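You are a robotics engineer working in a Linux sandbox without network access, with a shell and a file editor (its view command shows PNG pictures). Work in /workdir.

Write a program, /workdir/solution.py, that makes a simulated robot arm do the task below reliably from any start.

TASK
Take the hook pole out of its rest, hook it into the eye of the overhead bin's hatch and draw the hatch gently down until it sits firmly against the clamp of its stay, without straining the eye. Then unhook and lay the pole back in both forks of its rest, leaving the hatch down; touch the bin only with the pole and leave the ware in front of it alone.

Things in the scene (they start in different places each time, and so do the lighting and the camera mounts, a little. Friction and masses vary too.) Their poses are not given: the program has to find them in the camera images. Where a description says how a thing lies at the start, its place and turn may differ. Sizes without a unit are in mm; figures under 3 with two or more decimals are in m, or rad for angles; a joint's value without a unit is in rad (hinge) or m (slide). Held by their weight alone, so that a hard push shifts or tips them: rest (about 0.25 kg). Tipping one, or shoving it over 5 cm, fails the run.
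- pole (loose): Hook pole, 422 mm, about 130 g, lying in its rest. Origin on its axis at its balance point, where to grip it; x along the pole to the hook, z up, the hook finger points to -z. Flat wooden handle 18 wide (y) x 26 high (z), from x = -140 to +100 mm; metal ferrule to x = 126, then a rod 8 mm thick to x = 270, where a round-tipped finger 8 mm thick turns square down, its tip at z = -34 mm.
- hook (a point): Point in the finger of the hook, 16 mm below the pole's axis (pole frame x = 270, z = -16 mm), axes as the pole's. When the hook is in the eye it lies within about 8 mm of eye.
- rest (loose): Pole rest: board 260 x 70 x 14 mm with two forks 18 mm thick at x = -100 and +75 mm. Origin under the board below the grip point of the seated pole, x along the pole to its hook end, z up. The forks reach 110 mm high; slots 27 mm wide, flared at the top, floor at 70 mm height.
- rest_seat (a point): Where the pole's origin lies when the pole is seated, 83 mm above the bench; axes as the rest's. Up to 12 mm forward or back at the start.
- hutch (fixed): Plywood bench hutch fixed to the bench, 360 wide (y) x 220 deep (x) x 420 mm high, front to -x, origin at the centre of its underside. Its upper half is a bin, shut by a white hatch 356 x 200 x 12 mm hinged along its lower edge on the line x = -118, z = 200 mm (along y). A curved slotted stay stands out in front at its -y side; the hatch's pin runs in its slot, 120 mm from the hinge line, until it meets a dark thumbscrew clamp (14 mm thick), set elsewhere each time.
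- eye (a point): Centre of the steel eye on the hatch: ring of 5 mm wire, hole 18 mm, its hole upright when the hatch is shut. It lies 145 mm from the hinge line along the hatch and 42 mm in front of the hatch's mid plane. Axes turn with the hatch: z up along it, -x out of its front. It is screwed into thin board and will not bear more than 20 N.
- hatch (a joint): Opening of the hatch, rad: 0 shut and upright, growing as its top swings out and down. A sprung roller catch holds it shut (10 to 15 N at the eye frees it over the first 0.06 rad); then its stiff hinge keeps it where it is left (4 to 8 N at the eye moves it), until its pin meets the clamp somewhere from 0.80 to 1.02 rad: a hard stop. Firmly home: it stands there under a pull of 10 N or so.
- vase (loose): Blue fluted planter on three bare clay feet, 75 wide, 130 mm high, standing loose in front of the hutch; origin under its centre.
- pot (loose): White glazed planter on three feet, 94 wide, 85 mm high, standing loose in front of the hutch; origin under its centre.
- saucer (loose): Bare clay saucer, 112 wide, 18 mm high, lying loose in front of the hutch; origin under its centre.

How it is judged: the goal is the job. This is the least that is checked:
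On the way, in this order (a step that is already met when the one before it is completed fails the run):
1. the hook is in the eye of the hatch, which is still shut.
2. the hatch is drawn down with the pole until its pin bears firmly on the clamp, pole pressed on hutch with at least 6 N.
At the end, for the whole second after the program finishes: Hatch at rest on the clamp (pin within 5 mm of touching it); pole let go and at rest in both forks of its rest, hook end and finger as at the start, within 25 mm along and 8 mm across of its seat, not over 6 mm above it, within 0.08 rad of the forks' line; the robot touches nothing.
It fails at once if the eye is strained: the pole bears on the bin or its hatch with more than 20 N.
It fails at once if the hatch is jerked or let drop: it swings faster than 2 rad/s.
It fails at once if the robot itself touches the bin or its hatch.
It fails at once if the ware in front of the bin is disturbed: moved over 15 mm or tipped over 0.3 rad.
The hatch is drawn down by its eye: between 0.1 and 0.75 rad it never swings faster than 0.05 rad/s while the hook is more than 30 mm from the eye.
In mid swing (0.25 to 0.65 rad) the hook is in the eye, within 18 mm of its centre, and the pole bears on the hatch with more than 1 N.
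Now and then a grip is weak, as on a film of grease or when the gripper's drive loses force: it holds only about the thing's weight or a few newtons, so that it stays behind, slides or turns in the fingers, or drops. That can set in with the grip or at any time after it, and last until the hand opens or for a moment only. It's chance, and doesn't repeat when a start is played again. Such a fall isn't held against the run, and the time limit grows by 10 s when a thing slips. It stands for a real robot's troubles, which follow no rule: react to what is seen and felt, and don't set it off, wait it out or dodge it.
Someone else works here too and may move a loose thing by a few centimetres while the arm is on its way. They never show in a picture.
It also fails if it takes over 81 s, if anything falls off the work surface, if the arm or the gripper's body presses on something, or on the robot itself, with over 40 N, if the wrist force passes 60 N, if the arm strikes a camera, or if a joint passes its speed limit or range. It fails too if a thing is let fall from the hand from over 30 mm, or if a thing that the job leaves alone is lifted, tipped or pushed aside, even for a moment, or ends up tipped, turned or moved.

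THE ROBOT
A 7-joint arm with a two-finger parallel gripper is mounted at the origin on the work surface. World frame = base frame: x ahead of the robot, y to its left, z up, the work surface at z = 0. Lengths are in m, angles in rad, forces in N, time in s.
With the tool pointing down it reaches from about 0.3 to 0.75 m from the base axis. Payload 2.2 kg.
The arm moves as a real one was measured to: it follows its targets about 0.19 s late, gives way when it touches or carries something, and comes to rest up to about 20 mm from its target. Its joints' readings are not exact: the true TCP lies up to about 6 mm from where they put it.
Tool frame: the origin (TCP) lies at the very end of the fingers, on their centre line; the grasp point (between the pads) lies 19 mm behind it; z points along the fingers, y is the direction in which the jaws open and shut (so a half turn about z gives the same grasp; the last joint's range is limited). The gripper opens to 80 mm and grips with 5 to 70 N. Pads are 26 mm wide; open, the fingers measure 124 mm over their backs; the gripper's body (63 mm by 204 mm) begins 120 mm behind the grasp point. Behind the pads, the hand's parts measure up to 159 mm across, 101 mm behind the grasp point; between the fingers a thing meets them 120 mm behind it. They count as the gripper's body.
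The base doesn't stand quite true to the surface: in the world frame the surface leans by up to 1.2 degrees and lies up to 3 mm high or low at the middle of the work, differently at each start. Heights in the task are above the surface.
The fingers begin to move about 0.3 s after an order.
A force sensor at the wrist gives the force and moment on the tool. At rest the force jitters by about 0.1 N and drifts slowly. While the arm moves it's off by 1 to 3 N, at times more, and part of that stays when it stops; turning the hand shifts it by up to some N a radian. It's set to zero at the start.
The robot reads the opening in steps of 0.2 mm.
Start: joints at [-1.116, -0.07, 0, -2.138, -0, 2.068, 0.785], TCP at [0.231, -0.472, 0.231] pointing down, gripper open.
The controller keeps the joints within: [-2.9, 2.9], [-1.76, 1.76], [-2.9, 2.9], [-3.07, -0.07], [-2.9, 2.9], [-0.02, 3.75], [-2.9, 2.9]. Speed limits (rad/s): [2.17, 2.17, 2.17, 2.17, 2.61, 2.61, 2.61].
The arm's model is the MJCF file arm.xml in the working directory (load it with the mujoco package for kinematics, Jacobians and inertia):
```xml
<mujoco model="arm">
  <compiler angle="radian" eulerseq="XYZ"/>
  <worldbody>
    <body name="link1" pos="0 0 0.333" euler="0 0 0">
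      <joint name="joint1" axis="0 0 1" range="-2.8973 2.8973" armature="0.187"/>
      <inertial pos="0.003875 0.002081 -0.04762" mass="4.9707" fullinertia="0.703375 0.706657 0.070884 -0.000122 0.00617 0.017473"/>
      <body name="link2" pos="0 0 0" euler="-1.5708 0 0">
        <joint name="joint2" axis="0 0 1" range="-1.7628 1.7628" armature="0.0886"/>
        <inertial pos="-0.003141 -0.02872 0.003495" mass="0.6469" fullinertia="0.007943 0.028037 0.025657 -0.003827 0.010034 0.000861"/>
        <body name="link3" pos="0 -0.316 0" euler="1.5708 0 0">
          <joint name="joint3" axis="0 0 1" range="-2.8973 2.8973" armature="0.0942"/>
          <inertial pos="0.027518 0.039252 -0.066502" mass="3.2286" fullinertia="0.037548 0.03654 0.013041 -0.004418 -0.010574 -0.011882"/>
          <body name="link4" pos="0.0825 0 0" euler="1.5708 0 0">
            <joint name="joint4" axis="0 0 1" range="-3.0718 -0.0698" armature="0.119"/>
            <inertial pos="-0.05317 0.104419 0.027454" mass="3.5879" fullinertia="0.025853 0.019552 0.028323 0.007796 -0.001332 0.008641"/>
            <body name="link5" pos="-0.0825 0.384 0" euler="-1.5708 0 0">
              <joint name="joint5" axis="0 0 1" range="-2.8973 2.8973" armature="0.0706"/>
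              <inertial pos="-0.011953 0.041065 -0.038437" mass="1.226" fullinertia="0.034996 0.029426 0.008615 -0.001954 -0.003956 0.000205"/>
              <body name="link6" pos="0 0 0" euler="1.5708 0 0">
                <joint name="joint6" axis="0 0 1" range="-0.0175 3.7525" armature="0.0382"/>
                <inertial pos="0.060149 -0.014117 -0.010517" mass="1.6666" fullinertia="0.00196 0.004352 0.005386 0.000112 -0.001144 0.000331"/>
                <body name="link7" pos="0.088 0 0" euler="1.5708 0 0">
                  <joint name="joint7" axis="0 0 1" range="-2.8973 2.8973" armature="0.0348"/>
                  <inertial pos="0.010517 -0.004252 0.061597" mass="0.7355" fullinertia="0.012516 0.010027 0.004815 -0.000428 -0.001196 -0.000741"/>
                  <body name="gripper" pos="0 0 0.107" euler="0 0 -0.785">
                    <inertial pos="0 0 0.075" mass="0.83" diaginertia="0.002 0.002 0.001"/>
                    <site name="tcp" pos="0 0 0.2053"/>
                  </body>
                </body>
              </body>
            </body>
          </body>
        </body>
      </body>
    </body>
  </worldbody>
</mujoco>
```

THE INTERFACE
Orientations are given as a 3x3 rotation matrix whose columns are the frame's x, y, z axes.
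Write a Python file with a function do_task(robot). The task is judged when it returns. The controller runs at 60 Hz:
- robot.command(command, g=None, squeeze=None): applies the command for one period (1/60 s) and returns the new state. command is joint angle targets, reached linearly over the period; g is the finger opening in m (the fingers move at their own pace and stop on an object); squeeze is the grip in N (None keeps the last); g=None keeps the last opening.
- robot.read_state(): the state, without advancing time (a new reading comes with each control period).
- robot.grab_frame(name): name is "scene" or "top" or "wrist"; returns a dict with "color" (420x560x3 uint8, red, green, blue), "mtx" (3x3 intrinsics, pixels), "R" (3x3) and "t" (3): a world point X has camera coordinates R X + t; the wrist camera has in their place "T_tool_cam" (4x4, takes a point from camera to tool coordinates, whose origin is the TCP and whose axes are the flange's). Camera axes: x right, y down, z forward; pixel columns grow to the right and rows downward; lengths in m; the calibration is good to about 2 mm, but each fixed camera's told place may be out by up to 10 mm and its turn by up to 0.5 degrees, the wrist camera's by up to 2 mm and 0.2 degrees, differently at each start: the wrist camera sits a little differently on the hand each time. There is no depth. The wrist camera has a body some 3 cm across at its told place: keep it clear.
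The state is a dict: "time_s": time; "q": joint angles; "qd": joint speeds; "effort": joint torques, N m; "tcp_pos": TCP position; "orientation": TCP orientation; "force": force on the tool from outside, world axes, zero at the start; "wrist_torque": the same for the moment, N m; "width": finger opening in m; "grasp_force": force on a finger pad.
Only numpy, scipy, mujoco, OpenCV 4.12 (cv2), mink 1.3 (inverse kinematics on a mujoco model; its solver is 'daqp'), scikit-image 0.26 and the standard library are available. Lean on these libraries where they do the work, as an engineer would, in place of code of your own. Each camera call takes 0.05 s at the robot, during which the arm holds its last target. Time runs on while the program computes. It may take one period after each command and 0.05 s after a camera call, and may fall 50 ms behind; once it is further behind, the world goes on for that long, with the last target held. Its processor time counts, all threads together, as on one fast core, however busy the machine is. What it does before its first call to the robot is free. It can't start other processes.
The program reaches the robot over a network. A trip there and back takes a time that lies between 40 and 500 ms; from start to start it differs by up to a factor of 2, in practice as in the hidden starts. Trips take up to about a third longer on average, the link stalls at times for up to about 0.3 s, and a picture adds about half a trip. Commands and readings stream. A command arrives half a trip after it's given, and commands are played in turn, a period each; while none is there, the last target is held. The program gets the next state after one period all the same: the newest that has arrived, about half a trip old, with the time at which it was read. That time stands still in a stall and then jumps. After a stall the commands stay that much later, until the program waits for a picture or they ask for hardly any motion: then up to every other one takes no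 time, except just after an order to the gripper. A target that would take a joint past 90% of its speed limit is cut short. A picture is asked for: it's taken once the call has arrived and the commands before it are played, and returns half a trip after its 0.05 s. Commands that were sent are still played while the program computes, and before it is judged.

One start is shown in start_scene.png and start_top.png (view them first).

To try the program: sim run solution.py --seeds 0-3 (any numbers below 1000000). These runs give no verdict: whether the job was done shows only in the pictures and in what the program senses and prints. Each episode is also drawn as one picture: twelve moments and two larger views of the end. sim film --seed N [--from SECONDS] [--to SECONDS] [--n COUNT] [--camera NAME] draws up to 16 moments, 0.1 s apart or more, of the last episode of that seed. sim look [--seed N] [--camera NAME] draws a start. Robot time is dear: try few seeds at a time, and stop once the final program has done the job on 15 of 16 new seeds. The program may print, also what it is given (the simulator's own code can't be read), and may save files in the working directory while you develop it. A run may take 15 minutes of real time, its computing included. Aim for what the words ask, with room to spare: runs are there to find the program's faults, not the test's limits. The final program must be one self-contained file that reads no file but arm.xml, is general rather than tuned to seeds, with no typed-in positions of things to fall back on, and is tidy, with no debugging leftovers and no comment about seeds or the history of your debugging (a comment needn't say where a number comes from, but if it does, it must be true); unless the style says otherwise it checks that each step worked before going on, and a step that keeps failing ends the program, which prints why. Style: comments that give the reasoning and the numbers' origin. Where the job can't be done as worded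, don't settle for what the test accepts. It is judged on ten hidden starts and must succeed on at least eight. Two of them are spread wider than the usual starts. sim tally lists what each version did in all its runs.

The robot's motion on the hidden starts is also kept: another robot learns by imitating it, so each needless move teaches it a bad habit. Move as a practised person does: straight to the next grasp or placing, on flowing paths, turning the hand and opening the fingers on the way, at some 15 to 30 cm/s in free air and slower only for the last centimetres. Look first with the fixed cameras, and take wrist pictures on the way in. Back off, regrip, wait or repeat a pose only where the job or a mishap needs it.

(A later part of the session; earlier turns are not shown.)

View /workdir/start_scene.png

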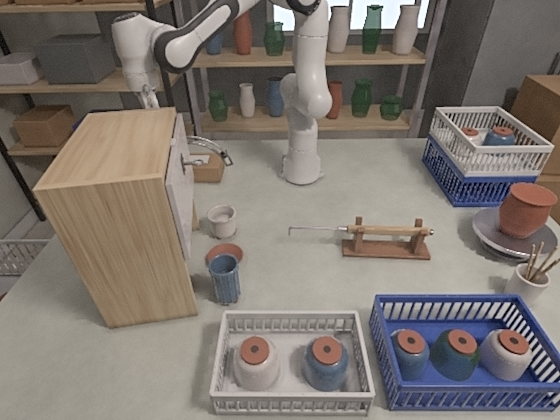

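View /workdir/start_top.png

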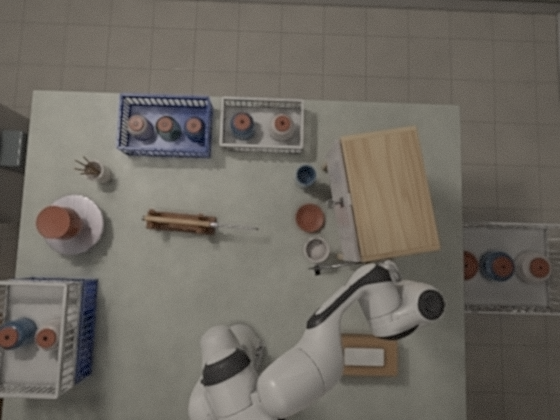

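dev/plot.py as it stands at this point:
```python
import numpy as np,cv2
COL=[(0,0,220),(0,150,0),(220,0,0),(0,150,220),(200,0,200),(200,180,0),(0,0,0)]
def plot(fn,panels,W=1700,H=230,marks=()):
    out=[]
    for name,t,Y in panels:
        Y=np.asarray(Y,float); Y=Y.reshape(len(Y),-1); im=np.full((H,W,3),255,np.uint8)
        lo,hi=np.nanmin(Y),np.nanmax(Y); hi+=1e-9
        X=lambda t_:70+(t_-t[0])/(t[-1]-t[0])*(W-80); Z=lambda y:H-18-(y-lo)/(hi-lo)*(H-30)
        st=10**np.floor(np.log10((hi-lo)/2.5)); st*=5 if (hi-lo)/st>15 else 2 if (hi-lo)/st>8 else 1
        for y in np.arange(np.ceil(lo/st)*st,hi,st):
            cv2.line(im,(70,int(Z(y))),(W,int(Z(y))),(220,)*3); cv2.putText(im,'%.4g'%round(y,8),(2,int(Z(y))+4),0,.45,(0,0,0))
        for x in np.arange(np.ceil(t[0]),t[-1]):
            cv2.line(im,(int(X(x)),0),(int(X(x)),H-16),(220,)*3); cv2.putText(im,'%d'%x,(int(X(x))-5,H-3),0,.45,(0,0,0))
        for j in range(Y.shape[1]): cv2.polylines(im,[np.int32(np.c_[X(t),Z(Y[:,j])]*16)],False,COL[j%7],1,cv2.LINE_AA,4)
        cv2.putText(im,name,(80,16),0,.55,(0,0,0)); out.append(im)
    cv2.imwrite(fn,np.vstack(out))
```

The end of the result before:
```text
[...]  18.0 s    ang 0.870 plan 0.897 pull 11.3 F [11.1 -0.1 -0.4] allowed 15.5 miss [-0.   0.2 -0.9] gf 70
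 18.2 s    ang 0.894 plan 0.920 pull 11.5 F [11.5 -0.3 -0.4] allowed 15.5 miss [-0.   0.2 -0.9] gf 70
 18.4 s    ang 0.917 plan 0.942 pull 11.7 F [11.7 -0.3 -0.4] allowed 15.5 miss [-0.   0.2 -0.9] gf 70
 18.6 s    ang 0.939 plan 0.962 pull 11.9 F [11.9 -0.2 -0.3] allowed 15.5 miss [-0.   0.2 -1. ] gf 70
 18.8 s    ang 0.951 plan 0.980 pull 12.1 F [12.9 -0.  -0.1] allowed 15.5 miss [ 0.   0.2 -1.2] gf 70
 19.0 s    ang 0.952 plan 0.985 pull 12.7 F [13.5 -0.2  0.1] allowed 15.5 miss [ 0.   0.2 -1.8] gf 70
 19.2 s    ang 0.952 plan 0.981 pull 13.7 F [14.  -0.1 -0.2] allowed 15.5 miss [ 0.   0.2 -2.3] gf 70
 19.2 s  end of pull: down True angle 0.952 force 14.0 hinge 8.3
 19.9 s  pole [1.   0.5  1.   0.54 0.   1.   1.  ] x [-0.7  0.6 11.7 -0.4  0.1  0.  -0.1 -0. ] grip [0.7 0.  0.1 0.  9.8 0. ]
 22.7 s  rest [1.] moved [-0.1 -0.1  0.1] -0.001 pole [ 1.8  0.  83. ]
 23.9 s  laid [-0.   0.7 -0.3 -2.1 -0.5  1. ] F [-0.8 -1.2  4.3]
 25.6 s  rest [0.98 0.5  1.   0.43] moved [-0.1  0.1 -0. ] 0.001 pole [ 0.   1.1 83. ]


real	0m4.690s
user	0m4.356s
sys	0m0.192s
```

```bash
cd /workdir; cat dev/full.py dev/wrap.py > dev/dbg2.py; sim run dev/dbg2.py --seeds 0-1
```

```text
seed 0: ran (25.74 s, 0.22 s of it while the program computed)
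  peaks (forces smoothed over 0.04 s; joint_speed as a share of its limit): {'wrist_N': 14.86, 'joint_speed': 0.42}
  printed:
      0.3 s  way [-0.06  0.09  0.07] gap 0.040
      4.1 s  rest [0.98 1.   0.   0.87] moved [5.9 6.1 4. ] 0.007 pole [-7.1 -1.7 83. ]
      5.5 s  rest [0.93 0.   0.   0.94] moved [-1.9 -0.9  0.2] 0.002 pole [-7.1 -1.5 83. ]
      5.5 s  grasp off [ 2.   1.1  2.7 -6.5 -0.6 -0.3]
      6.4 s  pull turn -0.05 pitch 0.5 gap 0.060
      9.3 s  pole [1.   1.   1.   0.41 0.5  1.   1.  ] x [-1.4 -1.  -9.5 -1.2  3.  -3.6  0.3  0. ] grip [-3.3  0.  -2.1 -0.  -8.9  0. ]
     11.3 s  aimed [-0.5 -1.3  0.2]
     12.6 s  in [0.4 1.4 0.1] F [0.4 0.1 0.1]
     12.6 s    ang -0.032 plan -0.032 pull 0.0 F [-0.1  0.4  0.1] allowed 17.0 miss [-0.   1.2 -0.1] gf 70
     12.8 s    ang -0.035 plan 0.006 pull 0.0 F [-0.2  0.3 -0.4] allowed 17.0 miss [-0.   1.3  0.5] gf 70
     13.0 s    ang -0.017 plan 0.055 pull 0.4 F [ 3.1  0.3 -0.2] allowed 17.0 miss [-0.   0.9  1.3] gf 70
     13.2 s    ang -0.015 plan 0.084 pull 1.9 F [ 5.1  0.5 -0.6] allowed 17.0 miss [-0.1  0.8  1.8] gf 70
     13.4 s    ang -0.011 plan 0.096 pull 4.5 F [ 8.2  0.5 -0.8] allowed 17.0 miss [-0.   0.7  1.3] gf 70
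     13.6 s    ang 0.008 plan 0.102 pull 7.3 F [ 8.   0.2 -0.6] allowed 17.0 miss [-0.   0.8  1.5] gf 70
     13.8 s    ang 0.105 plan 0.128 pull 9.0 F [ 4.6 -0.2  0.5] allowed 17.0 miss [-0.   1.1  0.4] gf 70
     14.0 s    ang 0.210 plan 0.201 pull 7.9 F [ 5.2 -1.   1. ] allowed 13.0 miss [-0.   1.6 -0.2] gf 70
     14.2 s    ang 0.295 plan 0.291 pull 5.7 F [ 3.9 -0.   1. ] allowed 13.0 miss [-0.   1.9 -0.2] gf 70
     14.4 s    ang 0.349 plan 0.378 pull 3.9 F [3.8 0.  0.7] allowed 13.0 miss [-0.   1.9 -0.1] gf 70
     14.6 s    ang 0.397 plan 0.446 pull 3.2 F [3.6 0.3 0.7] allowed 13.0 miss [-0.   2.  -0.1] gf 70
     14.8 s    ang 0.440 plan 0.498 pull 3.4 F [3.8 0.2 0.7] allowed 13.0 miss [-0.   2.1 -0.1] gf 70
     15.0 s    ang 0.491 plan 0.546 pull 3.9 F [3.9 0.  0.4] allowed 13.0 miss [-0.   2.2 -0. ] gf 70
     15.2 s    ang 0.553 plan 0.597 pull 4.2 F [ 3.4 -0.2  0.5] allowed 13.0 miss [-0.   2.3  0.1] gf 70
     15.4 s    ang 0.614 plan 0.655 pull 4.0 F [ 3.4  0.1 -0.1] allowed 13.0 miss [-0.   2.4  0.2] gf 70
     15.6 s    ang 0.679 plan 0.716 pull 3.8 F [3.8 0.2 0.1] allowed 13.0 miss [-0.   2.5  0.3] gf 70
     15.8 s    ang 0.735 plan 0.778 pull 3.4 F [3.2 0.9 0.6] allowed 13.0 miss [-0.   2.6  0.3] gf 70
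     15.9 s    ang 0.788 plan 0.838 pull 3.2 F [2.6 0.5 0.3] allowed 13.0 miss [-0.   2.7  0.2] gf 70
     16.2 s    ang 0.851 plan 0.895 pull 3.1 F [2.9 0.5 0.4] allowed 13.0 miss [-0.   2.9  0.2] gf 70
     16.4 s    ang 0.868 plan 0.945 pull 3.4 F [5.4 0.4 0.9] allowed 13.0 miss [ 0.   2.8 -1.5] gf 70
     16.6 s    ang 0.868 plan 0.961 pull 5.2 F [6.3 0.3 1. ] allowed 13.0 miss [ 0.1  2.9 -3.4] gf 70
     16.8 s    ang 0.869 plan 0.958 pull 7.7 F [7.7 0.3 1.4] allowed 13.0 miss [ 0.1  2.9 -3.5] gf 70
     17.0 s    ang 0.871 plan 0.944 pull 10.3 F [9.8 0.2 1.1] allowed 13.0 miss [ 0.1  3.  -3.2] gf 70
     17.2 s    ang 0.873 plan 0.923 pull 12.6 F [12.2  0.3  1.1] allowed 13.0 miss [ 0.1  2.9 -3.1] gf 70
     17.4 s    ang 0.876 plan 0.897 pull 14.2 F [14.7  0.1 -0.2] allowed 13.0 miss [ 0.   3.  -1.9] gf 70
     17.4 s  end of pull: down True angle 0.876 force 15.1 hinge 3.5
     18.2 s  pole [1.   1.   1.   0.46 0.5  1.   1.  ] x [ 0.8  0.1  2.6 -1.4  0.   0.  -0.4  0. ] grip [-2.5  0.  -2.  -0.  -6.3  0. ]
     20.9 s  rest [1.] moved [ 0.6  1.4 -0.1] 0.001 pole [-7.1 -0.  83. ]
     22.1 s  laid [1.5 0.8 2.8 0.2 0.6 2. ] F [ 0.6 -0.8  1. ]
     24.3 s  rest [0.94 0.5  0.   0.87] moved [ 1.2 -0.4 -0.2] -0.005 pole [ 2.9  1.5 83. ]
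    /workdir/data/run_223543948.pkl
seed 1: ran (25.55 s, 0.35 s of it while the program computed)
  peaks (forces smoothed over 0.04 s; joint_speed as a share of its limit): {'wrist_N': 15.44, 'joint_speed': 0.43}
  printed:
      0.2 s  way [0.02 0.2  0.06] gap 0.040
      4.0 s  rest [0.96 1.   0.   0.87] moved [10.9 10.6  1.6] 0.008 pole [ 7.7 -1.9 83. ]
      5.4 s  rest [0.77 0.   0.   0.74] moved [-1.9 -2.  -0.3] -0.000 pole [ 7.7 -1.1 83. ]
      5.4 s  grasp off [ 2.4  1.4  3.4 -0.9 -1.4 -1.2]
      6.2 s  pull turn 0.25 pitch 0.5 gap 0.058
      9.2 s  pole [0.71 1.   1.   0.38 0.5  1.   1.  ] x [ -2.7   0.3 -14.4  -4.4   7.3  -1.3   0.2  -0. ] grip [ -4.9   0.   -1.6   0.  -13.    0. ]
     11.4 s  aimed [-0.8 -1.4  0. ]
     12.6 s  in [0.3 1.6 0.2] F [-0.1  0.2  0.4]
     12.6 s    ang -0.033 plan -0.033 pull 0.0 F [-0.1 -0.1  0.5] allowed 17.0 miss [-0.   2.7 -0.1] gf 70
     12.8 s    ang -0.038 plan 0.005 pull 0.0 F [ 0.1 -0.3 -0.6] allowed 17.0 miss [-0.   2.6  1.4] gf 70
     13.0 s    ang -0.022 plan 0.052 pull 0.5 F [ 3.9  0.  -0.1] allowed 17.0 miss [-0.   2.2  2.9] gf 70
     13.2 s    ang -0.021 plan 0.080 pull 2.1 F [ 5.3 -0.2  0.2] allowed 17.0 miss [-0.1  2.4  2.3] gf 70
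     13.4 s    ang -0.017 plan 0.090 pull 4.7 F [ 8.3 -0.1 -0.1] allowed 17.0 miss [-0.1  2.2  2. ] gf 70
     13.6 s    ang 0.006 plan 0.095 pull 7.6 F [ 8.8 -0.1 -0.4] allowed 17.0 miss [-0.1  2.3  2.2] gf 70
     13.8 s    ang 0.107 plan 0.123 pull 9.1 F [5.4 0.4 0.4] allowed 17.0 miss [-0.  2.  1.] gf 70
     14.0 s    ang 0.221 plan 0.203 pull 7.6 F [4.8 0.3 0.7] allowed 13.0 miss [0.  1.8 0.8] gf 70
     14.2 s    ang 0.304 plan 0.303 pull 4.8 F [4.5 0.5 1.4] allowed 13.0 miss [0.  1.9 0.8] gf 70
     14.4 s    ang 0.354 plan 0.389 pull 2.9 F [ 3.5 -0.2  0.8] allowed 13.0 miss [-0.   2.2  0.5] gf 70
     14.6 s    ang 0.388 plan 0.450 pull 2.6 F [ 3.1 -0.1  0.6] allowed 13.0 miss [-0.   2.3  0.4] gf 70
     14.8 s    ang 0.429 plan 0.495 pull 3.3 F [3.6 0.1 0.4] allowed 13.0 miss [-0.   2.3  0.4] gf 70
     15.0 s    ang 0.483 plan 0.538 pull 4.0 F [ 4.1 -0.   0.6] allowed 13.0 miss [-0.   2.3  0.5] gf 70
     15.2 s    ang 0.548 plan 0.591 pull 4.2 F [ 3.4 -0.3 -0.1] allowed 13.0 miss [-0.   2.3  0.5] gf 70
     15.4 s    ang 0.615 plan 0.651 pull 4.0 F [3.8 0.4 0.5] allowed 13.0 miss [-0.   2.2  0.4] gf 70
     15.6 s    ang 0.673 plan 0.712 pull 3.7 F [ 2.8 -0.2  0.4] allowed 13.0 miss [-0.   2.1  0.3] gf 70
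     15.8 s    ang 0.726 plan 0.773 pull 3.4 F [2.  0.1 0. ] allowed 13.0 miss [-0.  2.  0.] gf 70
     16.0 s    ang 0.766 plan 0.825 pull 3.6 F [3.3 0.  0.6] allowed 13.0 miss [-0.   1.9  0. ] gf 70
     16.2 s    ang 0.820 plan 0.873 pull 4.1 F [ 2.5 -0.4  0.6] allowed 13.0 miss [-0.   1.8 -0.1] gf 70
     16.4 s    ang 0.875 plan 0.924 pull 4.4 F [2.9 0.1 0.5] allowed 13.0 miss [-0.   1.7  0.2] gf 70
     16.6 s    ang 0.890 plan 0.970 pull 4.9 F [ 5.1 -0.2  1.4] allowed 13.0 miss [ 0.   1.8 -1.7] gf 70
     16.8 s    ang 0.891 plan 0.985 pull 6.7 F [ 6.5 -0.2  1.4] allowed 13.0 miss [ 0.1  1.9 -3. ] gf 70
     17.0 s    ang 0.893 plan 0.978 pull 9.3 F [ 8.5 -0.2  1.7] allowed 13.0 miss [ 0.1  1.9 -3.2] gf 70
     17.2 s    ang 0.896 plan 0.960 pull 11.9 F [10.3 -0.5  1.5] allowed 13.0 miss [ 0.1  2.1 -2.9] gf 70
     17.4 s    ang 0.898 plan 0.939 pull 13.9 F [12.5 -0.3  0.7] allowed 13.0 miss [ 0.1  2.1 -2.3] gf 70
     17.6 s    ang 0.899 plan 0.916 pull 15.3 F [14.5 -0.4  0.3] allowed 13.0 miss [ 0.   2.1 -1. ] gf 70
     17.6 s  end of pull: down True angle 0.899 force 14.5 hinge 3.2
     18.3 s  pole [0.94 1.   1.   0.5  0.5  0.67 0.  ] x [-0.1  0.2  5.8 -0.6  0.   0.  -0.1 -0. ] grip [-5.1  0.  -1.4  0.  -7.2  0. ]
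     21.1 s  rest [0.98] moved [ 1.1  1.5 -0.2] 0.002 pole [ 7.7  0.  83. ]
     22.3 s  laid [ 0.   0.8  0.9  1.5 -1.4  2.1] F [ 0.2 -0.8  2.4]
     24.1 s  rest [0.95 1.   0.   0.91] moved [0.7 0.4 0.6] -0.003 pole [ 4.2  0.2 83. ]
    /workdir/data/run_223547598.pkl
seed 0 drawn, picture: /workdir/pics/film_15_0.png
seed 1 drawn, picture: /workdir/pics/film_15_1.png
2 run
```

View /workdir/pics/film_15_1.png

```bash
cd /workdir; cat > dev/show.py <<'E'
import sys;sys.path.insert(0,'dev')
from plot import *;import pickle
from full import *
log,pics,job=pickle.load(open(sys.argv[1],'rb'))
g=lambda k:np.array([l[k] for l in log]); t=g('time_s'); R=g('orientation'); p=g('tcp_pos'); T=g('target')
hook=p+R@(GRASP@HOOK)[:3,3]; ht=(T@GRASP@HOOK)[:,:3,3]
err=np.array([ (lambda e:e[np.argmin(norm(e,axis=1))])(hook[i]-ht[max(0,i-25):i+1]) for i in range(len(t))])
sp=norm(np.gradient(uniform_filter1d(T[:,:3,3],3,axis=0),axis=0),axis=1)*60
Rp=R@GRASP[:3,:3]
plot('m.png',[('tcp',t,p),('speed plan, qd',t,np.c_[sp,norm(g('qd'),axis=1)/4]),('hook err',t,np.clip(err*1e3,-8,8)),('trim',t,g('trim')),('F pole',t,np.einsum('ni,nij->nj',g('F'),Rp)),('M pole',t,np.einsum('ni,nij->nj',g('wrist_torque'),Rp)),('w, gf',t,np.c_[g('width')*1e3,g('grasp_force')]),('angle',t,g('angle'))],H=200)
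im=[q['color'] for q in pics]; im+=[im[0]*0]*(-len(im)%4)
cv2.imwrite('m2.png',np.vstack([np.hstack(im[i:i+4]) for i in range(0,len(im),4)])[...,::-1])
E
python dev/show.py data/run_223547598.pkl
```

View /workdir/m.png

View /workdir/m2.png

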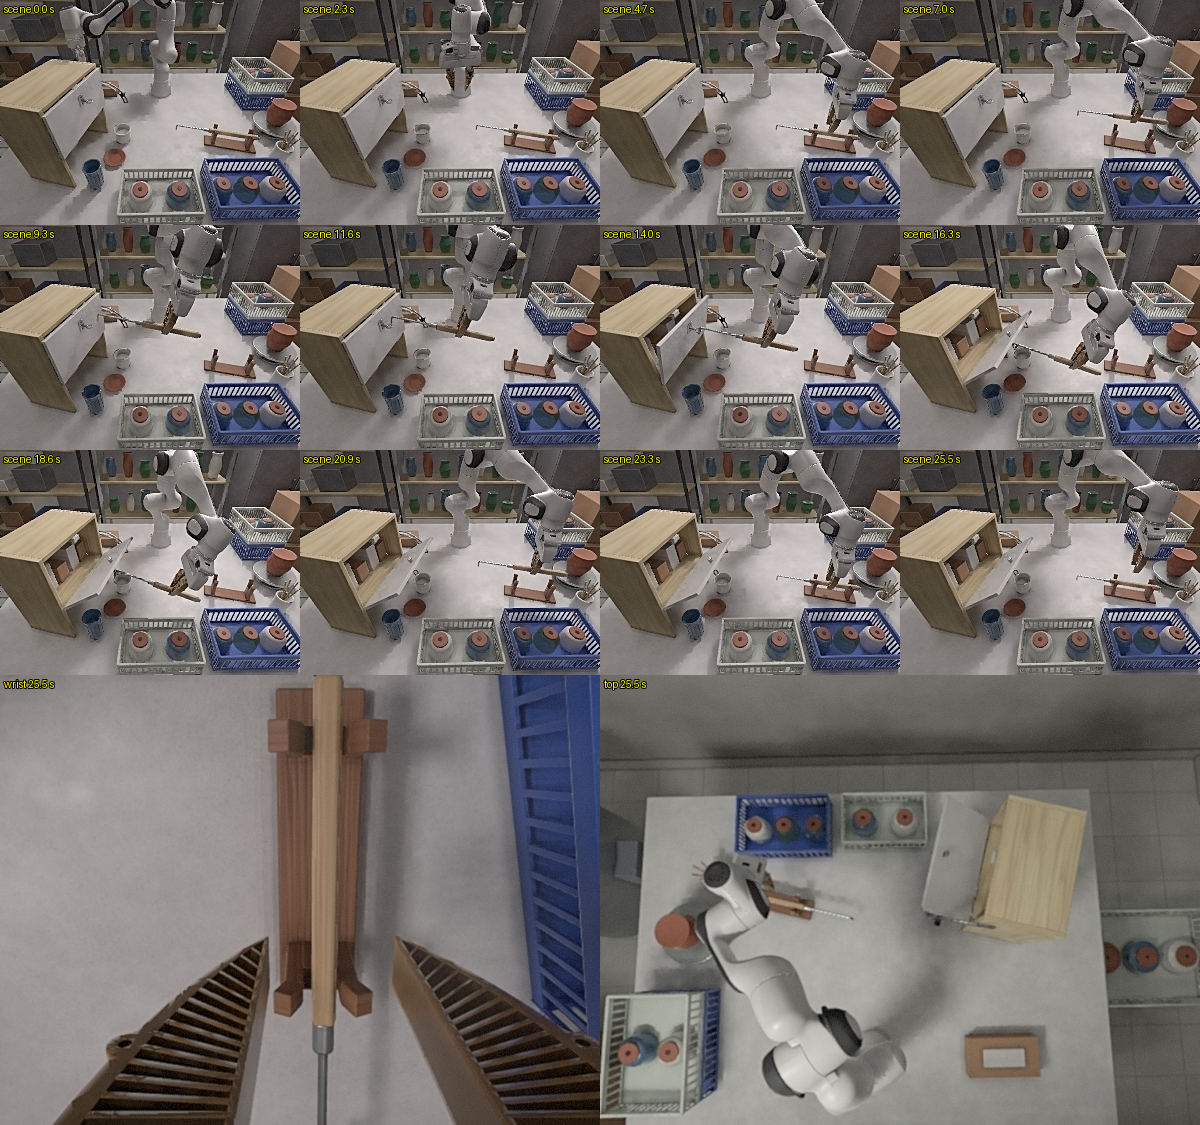

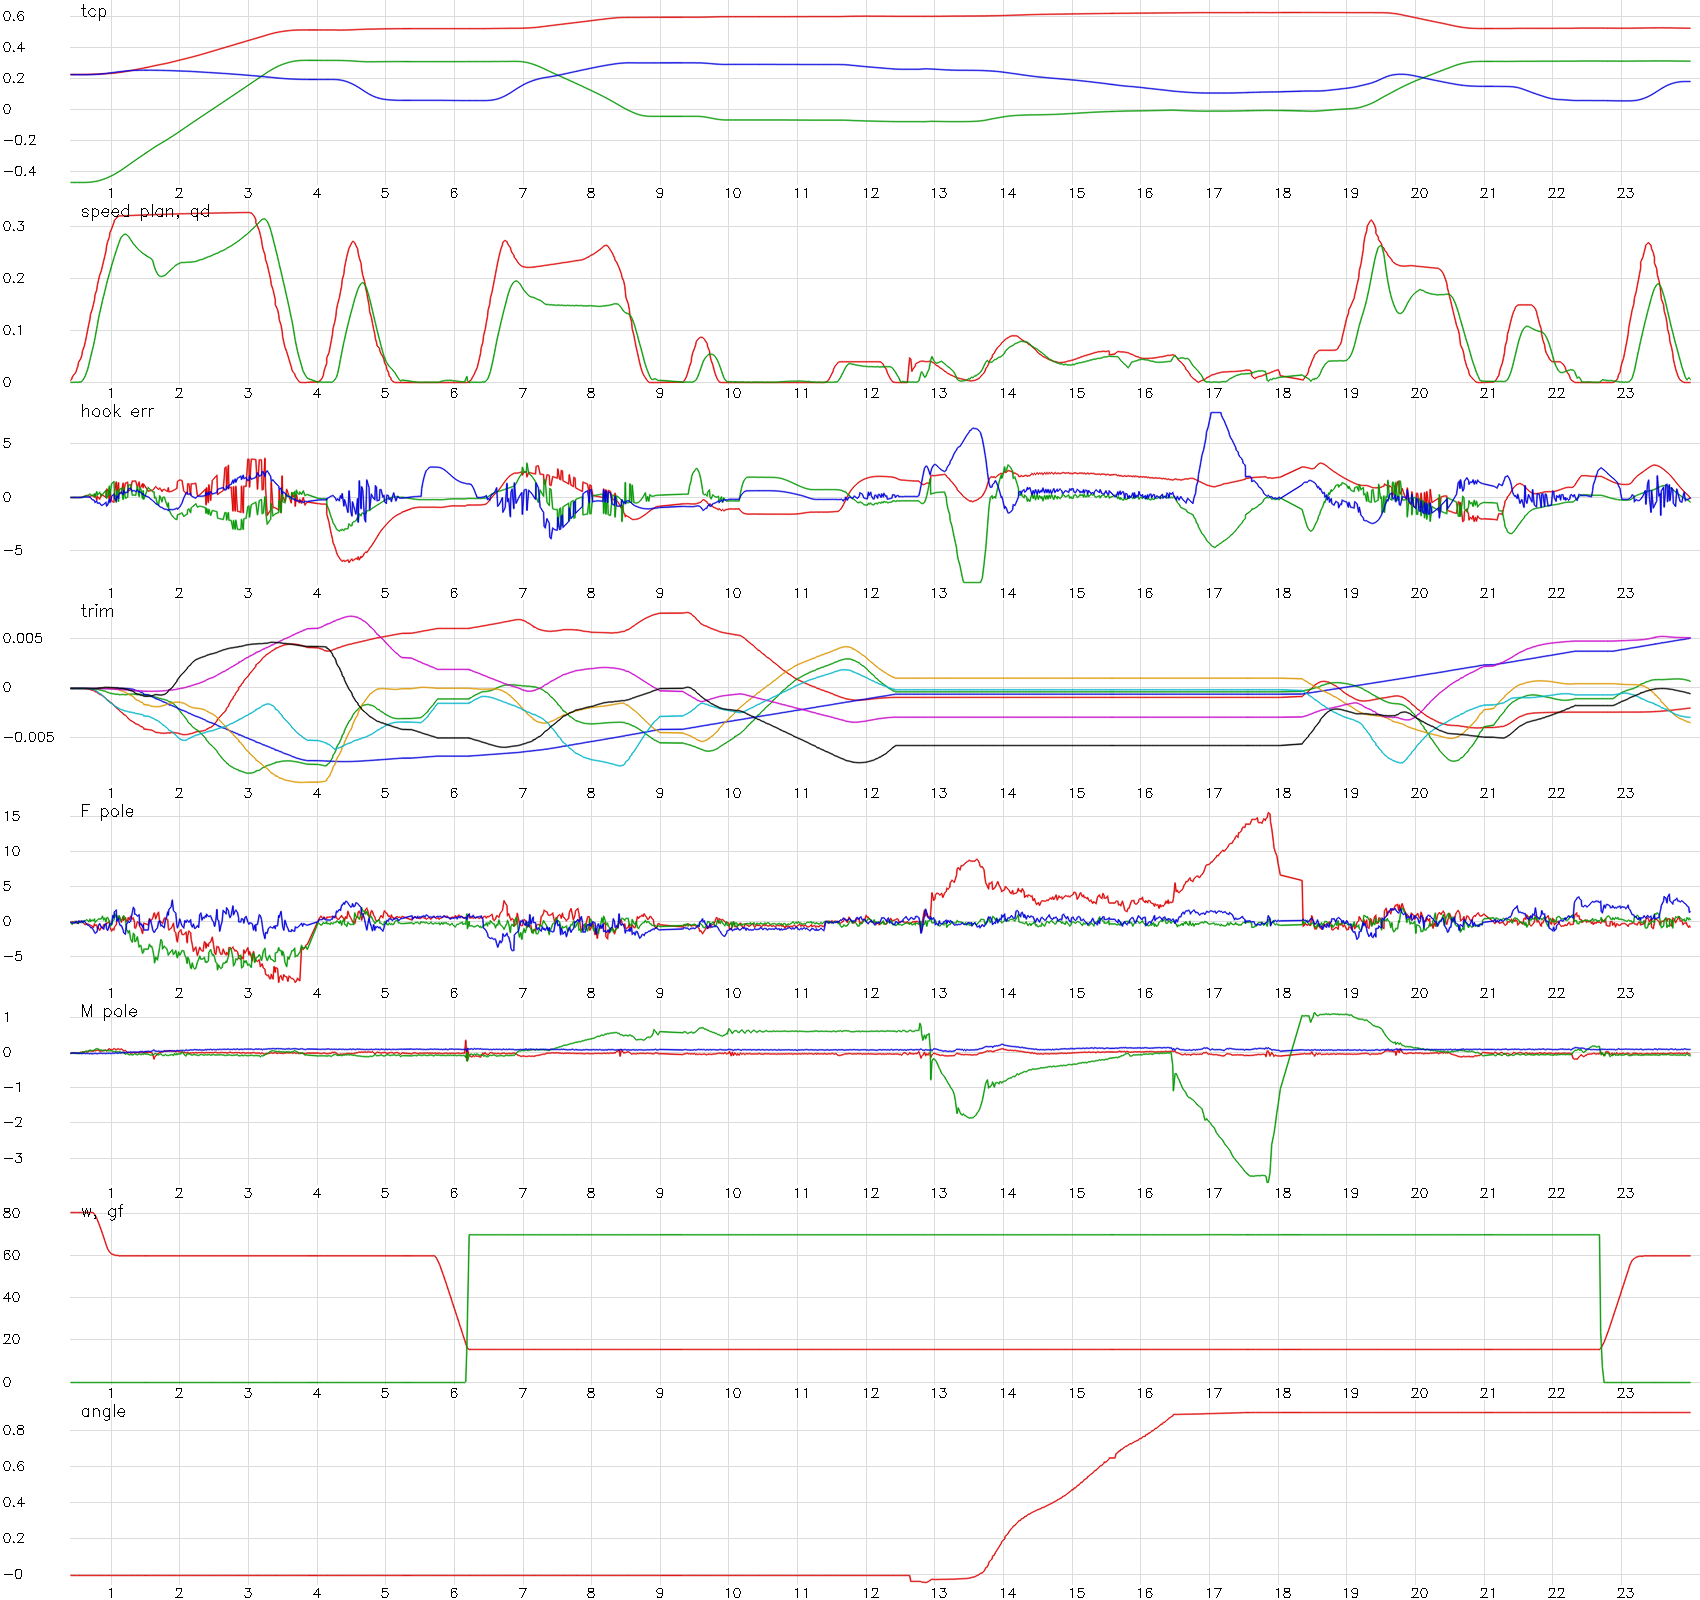

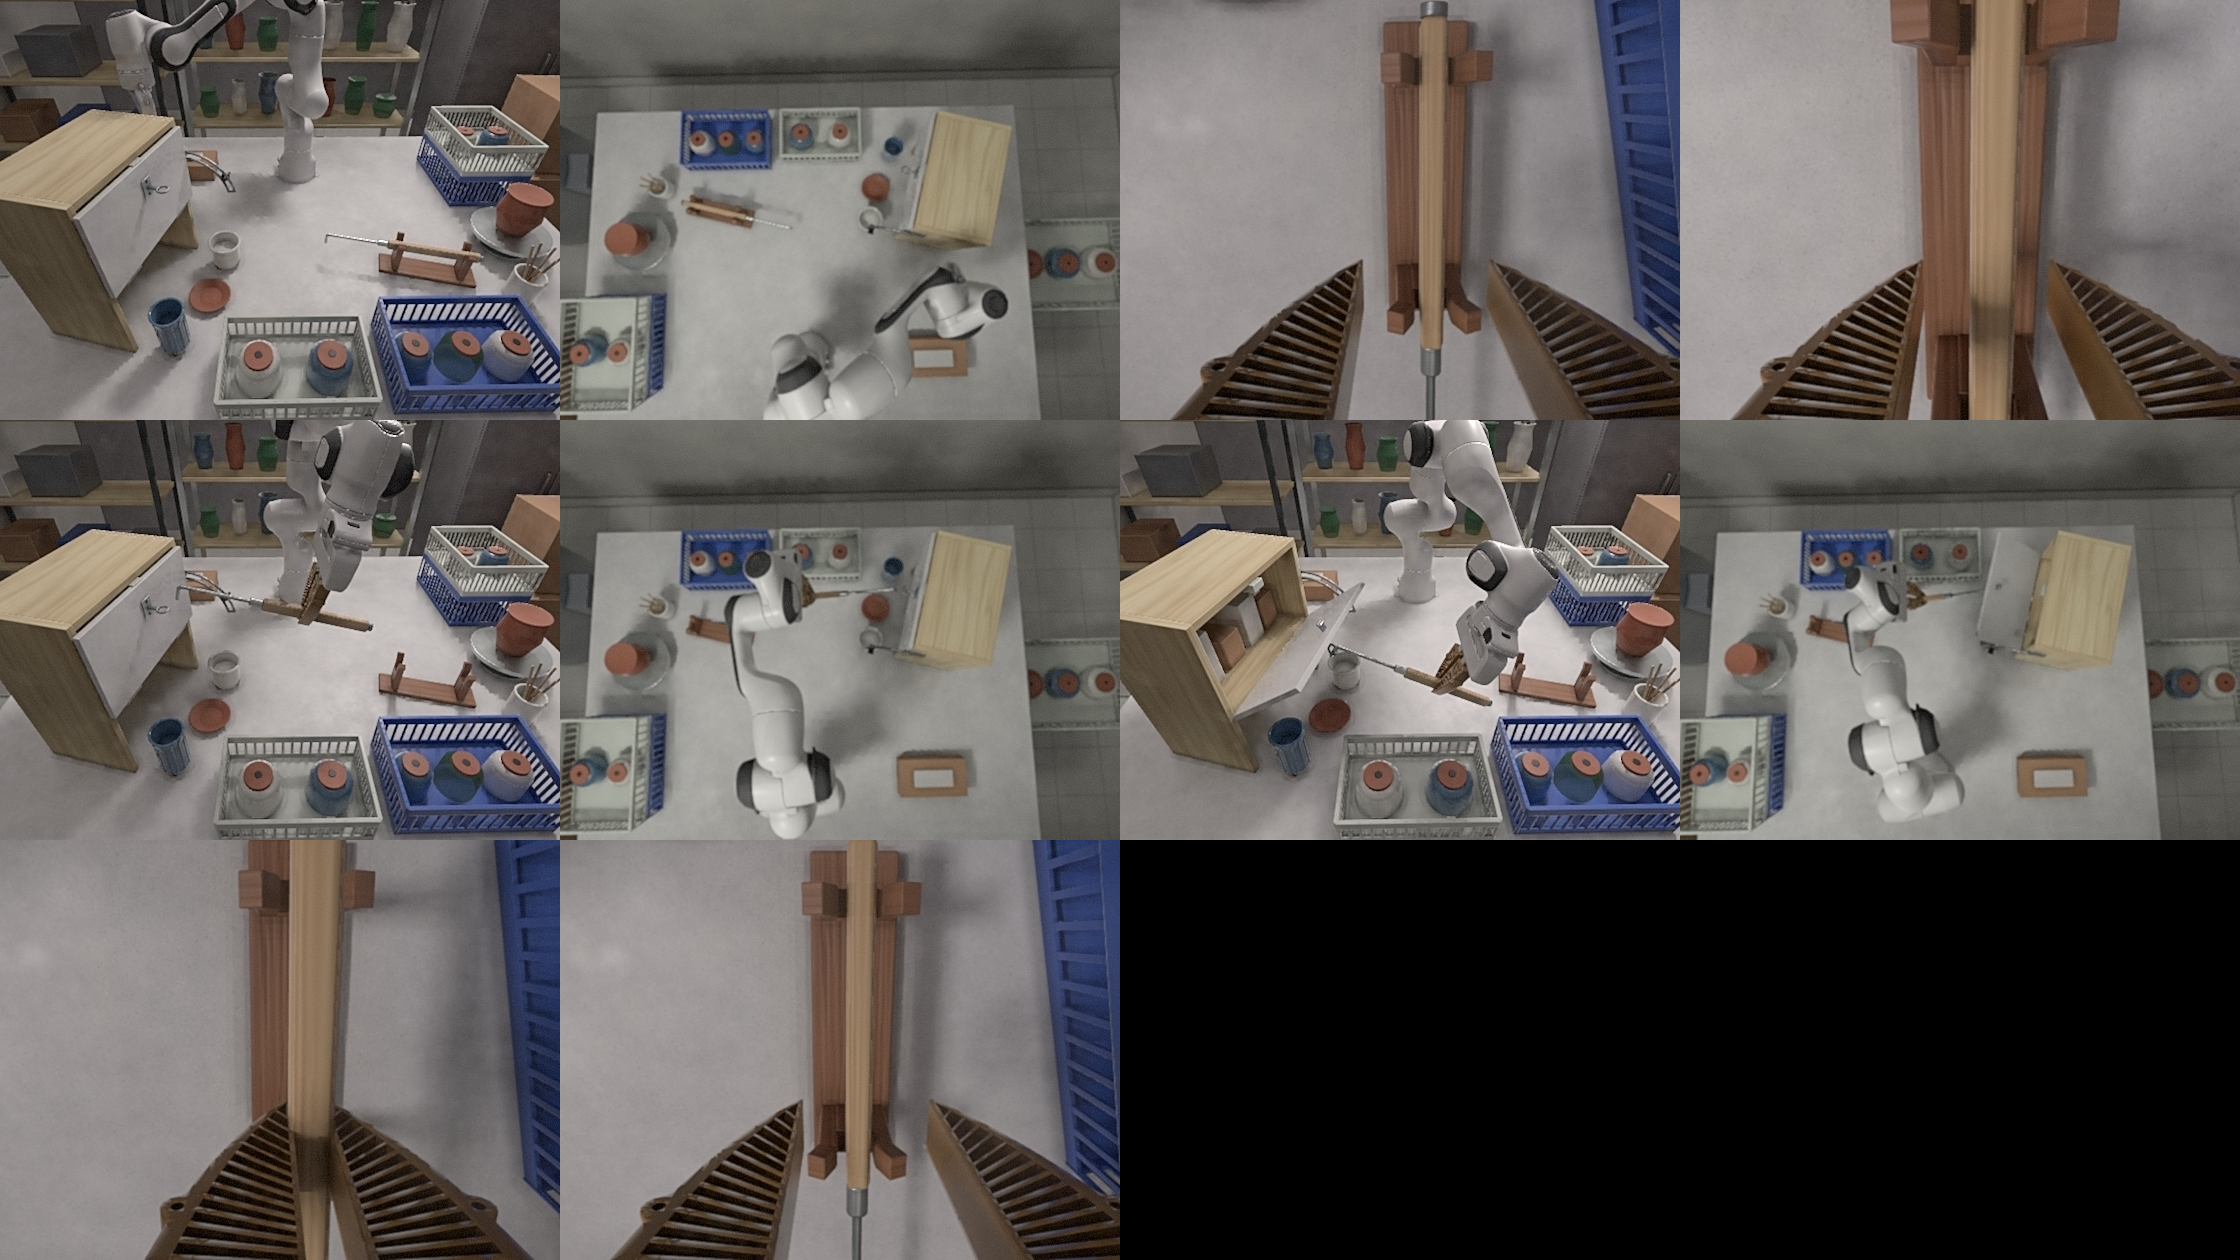

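```bash
cd /workdir; cat > dev/fric.py <<'E'
import sys;sys.path.insert(0,'dev')
import pickle
from full import *
from scipy.ndimage import gaussian_filter1d as gf
np.set_printoptions(precision=2,suppress=True,linewidth=160)
M=mujoco.MjModel.from_xml_path('arm.xml'); D=mujoco.MjData(M)
for fn in sys.argv[1:]:
    log,pics,job=pickle.load(open(fn,'rb')); g=lambda k:np.array([l[k] for l in log]); t=g('time_s');q=g('q');qd=g('qd');ef=g('effort');gf_=g('grasp_force');ang=g('angle')
    tu,iu=np.unique(t,return_index=True); T=np.arange(t[0],t[-1],1/60)
    qa=np.gradient(gf(np.array([np.interp(T,tu,qd[iu,j]) for j in range(7)]).T,2,axis=0),1/60,axis=0); qa=np.array([np.interp(t,T,qa[:,j]) for j in range(7)]).T
    A=[];y=[];js=[]
    pull=(np.abs(np.gradient(ang))>0); pull=gf(pull*1.,20)>.01
    for i in range(len(t)):
        if pull[i]: continue
        D.qpos[:]=q[i];D.qvel[:]=qd[i]; mujoco.mj_forward(M,D); H=np.zeros(7); mujoco.mj_mulM(M,D,H,qa[i]); r=ef[i]-D.qfrc_bias-H
        J=np.zeros((6,7)); mujoco.mj_jacBody(M,D,J[:3],J[3:],M.nbody-1); J2=np.zeros((6,7)); mujoco.mj_jacSite(M,D,J2[:3],J2[3:],0)
        for j in range(7):
            if abs(qd[i,j])>.02: A.append(np.r_[np.eye(7)[j]*np.sign(qd[i,j]),np.eye(7)[j],J[2,j],J2[2,j]*(gf_[i]>5)]); y.append(r[j]); js.append(j)
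    A=np.array(A);y=np.array(y); x=np.linalg.solve(A.T@A+np.diag([.01]*7+[3]*7+[0,0]),A.T@y); js=np.array(js)
    print(x[:7],x[7:14],x[14:],np.array([np.std((y-A@x)[js==j]) if (js==j).any() else 0 for j in range(7)]))
E
python dev/fric.py data/run_*.pkl
cat > dev/hang.py <<'E'
import sys;sys.path.insert(0,'dev')
import pickle,time
from plot import plot
from full import *
class Fake:
    def __init__(s,pics): s.p=list(pics); s.s=pics[0]['s']
    def read_state(s): return s.s
    def grab_frame(s,n): p=s.p.pop(0); s.s=p['s']; return p
def scores(views,hutch,angles):
    out=[]
    u=np.linspace(0,1,12)[:,None]
    for view in views:
        edges=[(np.array(a)*(1-u)+np.array(b)*u) for x in (-.006,.006) for a,b in (((x,-.17,.2),(x,0,.2)),((x,0,.2),(x,.17,.2)),((x,.178,.06),(x,.178,.19)))]
        P=np.array([apply(view.T@hatch_pose(hutch,a),np.array(edges)) for a in angles]); uv=view.pixels(P)
        d=uv[:,:,-1:]-uv[:,:,:1]; n=d[...,::-1]*(1,-1)/norm(d,axis=-1,keepdims=True)
        out.append(np.abs(np.median(sample(view.fresh,uv+n)-sample(view.fresh,uv-n),axis=2)))
    return np.hstack(out)
if __name__=='__main__':
  P=[]
  for fn in sys.argv[1:]:
    log,pics,job=pickle.load(open(fn,'rb')); J=Job(Fake(pics)); J.survey()
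    for k,p in enumerate(pics):
        if p['name']=='scene' and k>1 and pics[k+1]['name']=='top':
            V=[View(q,f.T,f) for q,f in zip(pics[k:k+2],J.first)]; A=np.arange(0,1.15,.005); S=scores(V,J.seen_hutch,A)
            tot=np.sqrt(S).mean(1); print(fn,k,log[p['k']-1]['angle'],A[tot.argmax()],tot.max())
            P.append((fn+' %.2f'%log[p['k']-1]['angle'],A*10,np.c_[tot,np.sqrt(S[:,:6]).mean(1),np.sqrt(S[:,6:]).mean(1)]))
  plot('m.png',P[:10],H=170)
E
python dev/hang.py data/run_*.pkl
```

View /workdir/m.png

```text
[0.73 0.86 0.   0.61 0.85 0.73 0.32] [-0.42  0.14  0.   -0.29 -0.   -0.24  0.01] [3.36 1.44] [0.16 0.25 0.   0.16 0.08 0.07 0.05]
[0.71 0.96 0.   0.63 0.86 0.74 0.31] [-0.16 -0.    0.    0.24  0.01 -0.13  0.  ] [2.54 1.36] [0.14 0.22 0.   0.13 0.09 0.07 0.04]
data/run_223543948.pkl 4 0.0 0.045 1.7164875
data/run_223543948.pkl 6 0.8756807764596283 0.865 5.002251
data/run_223547598.pkl 4 0.0 0.045 1.320006
data/run_223547598.pkl 6 0.8993540974802082 0.0 4.4181695
```

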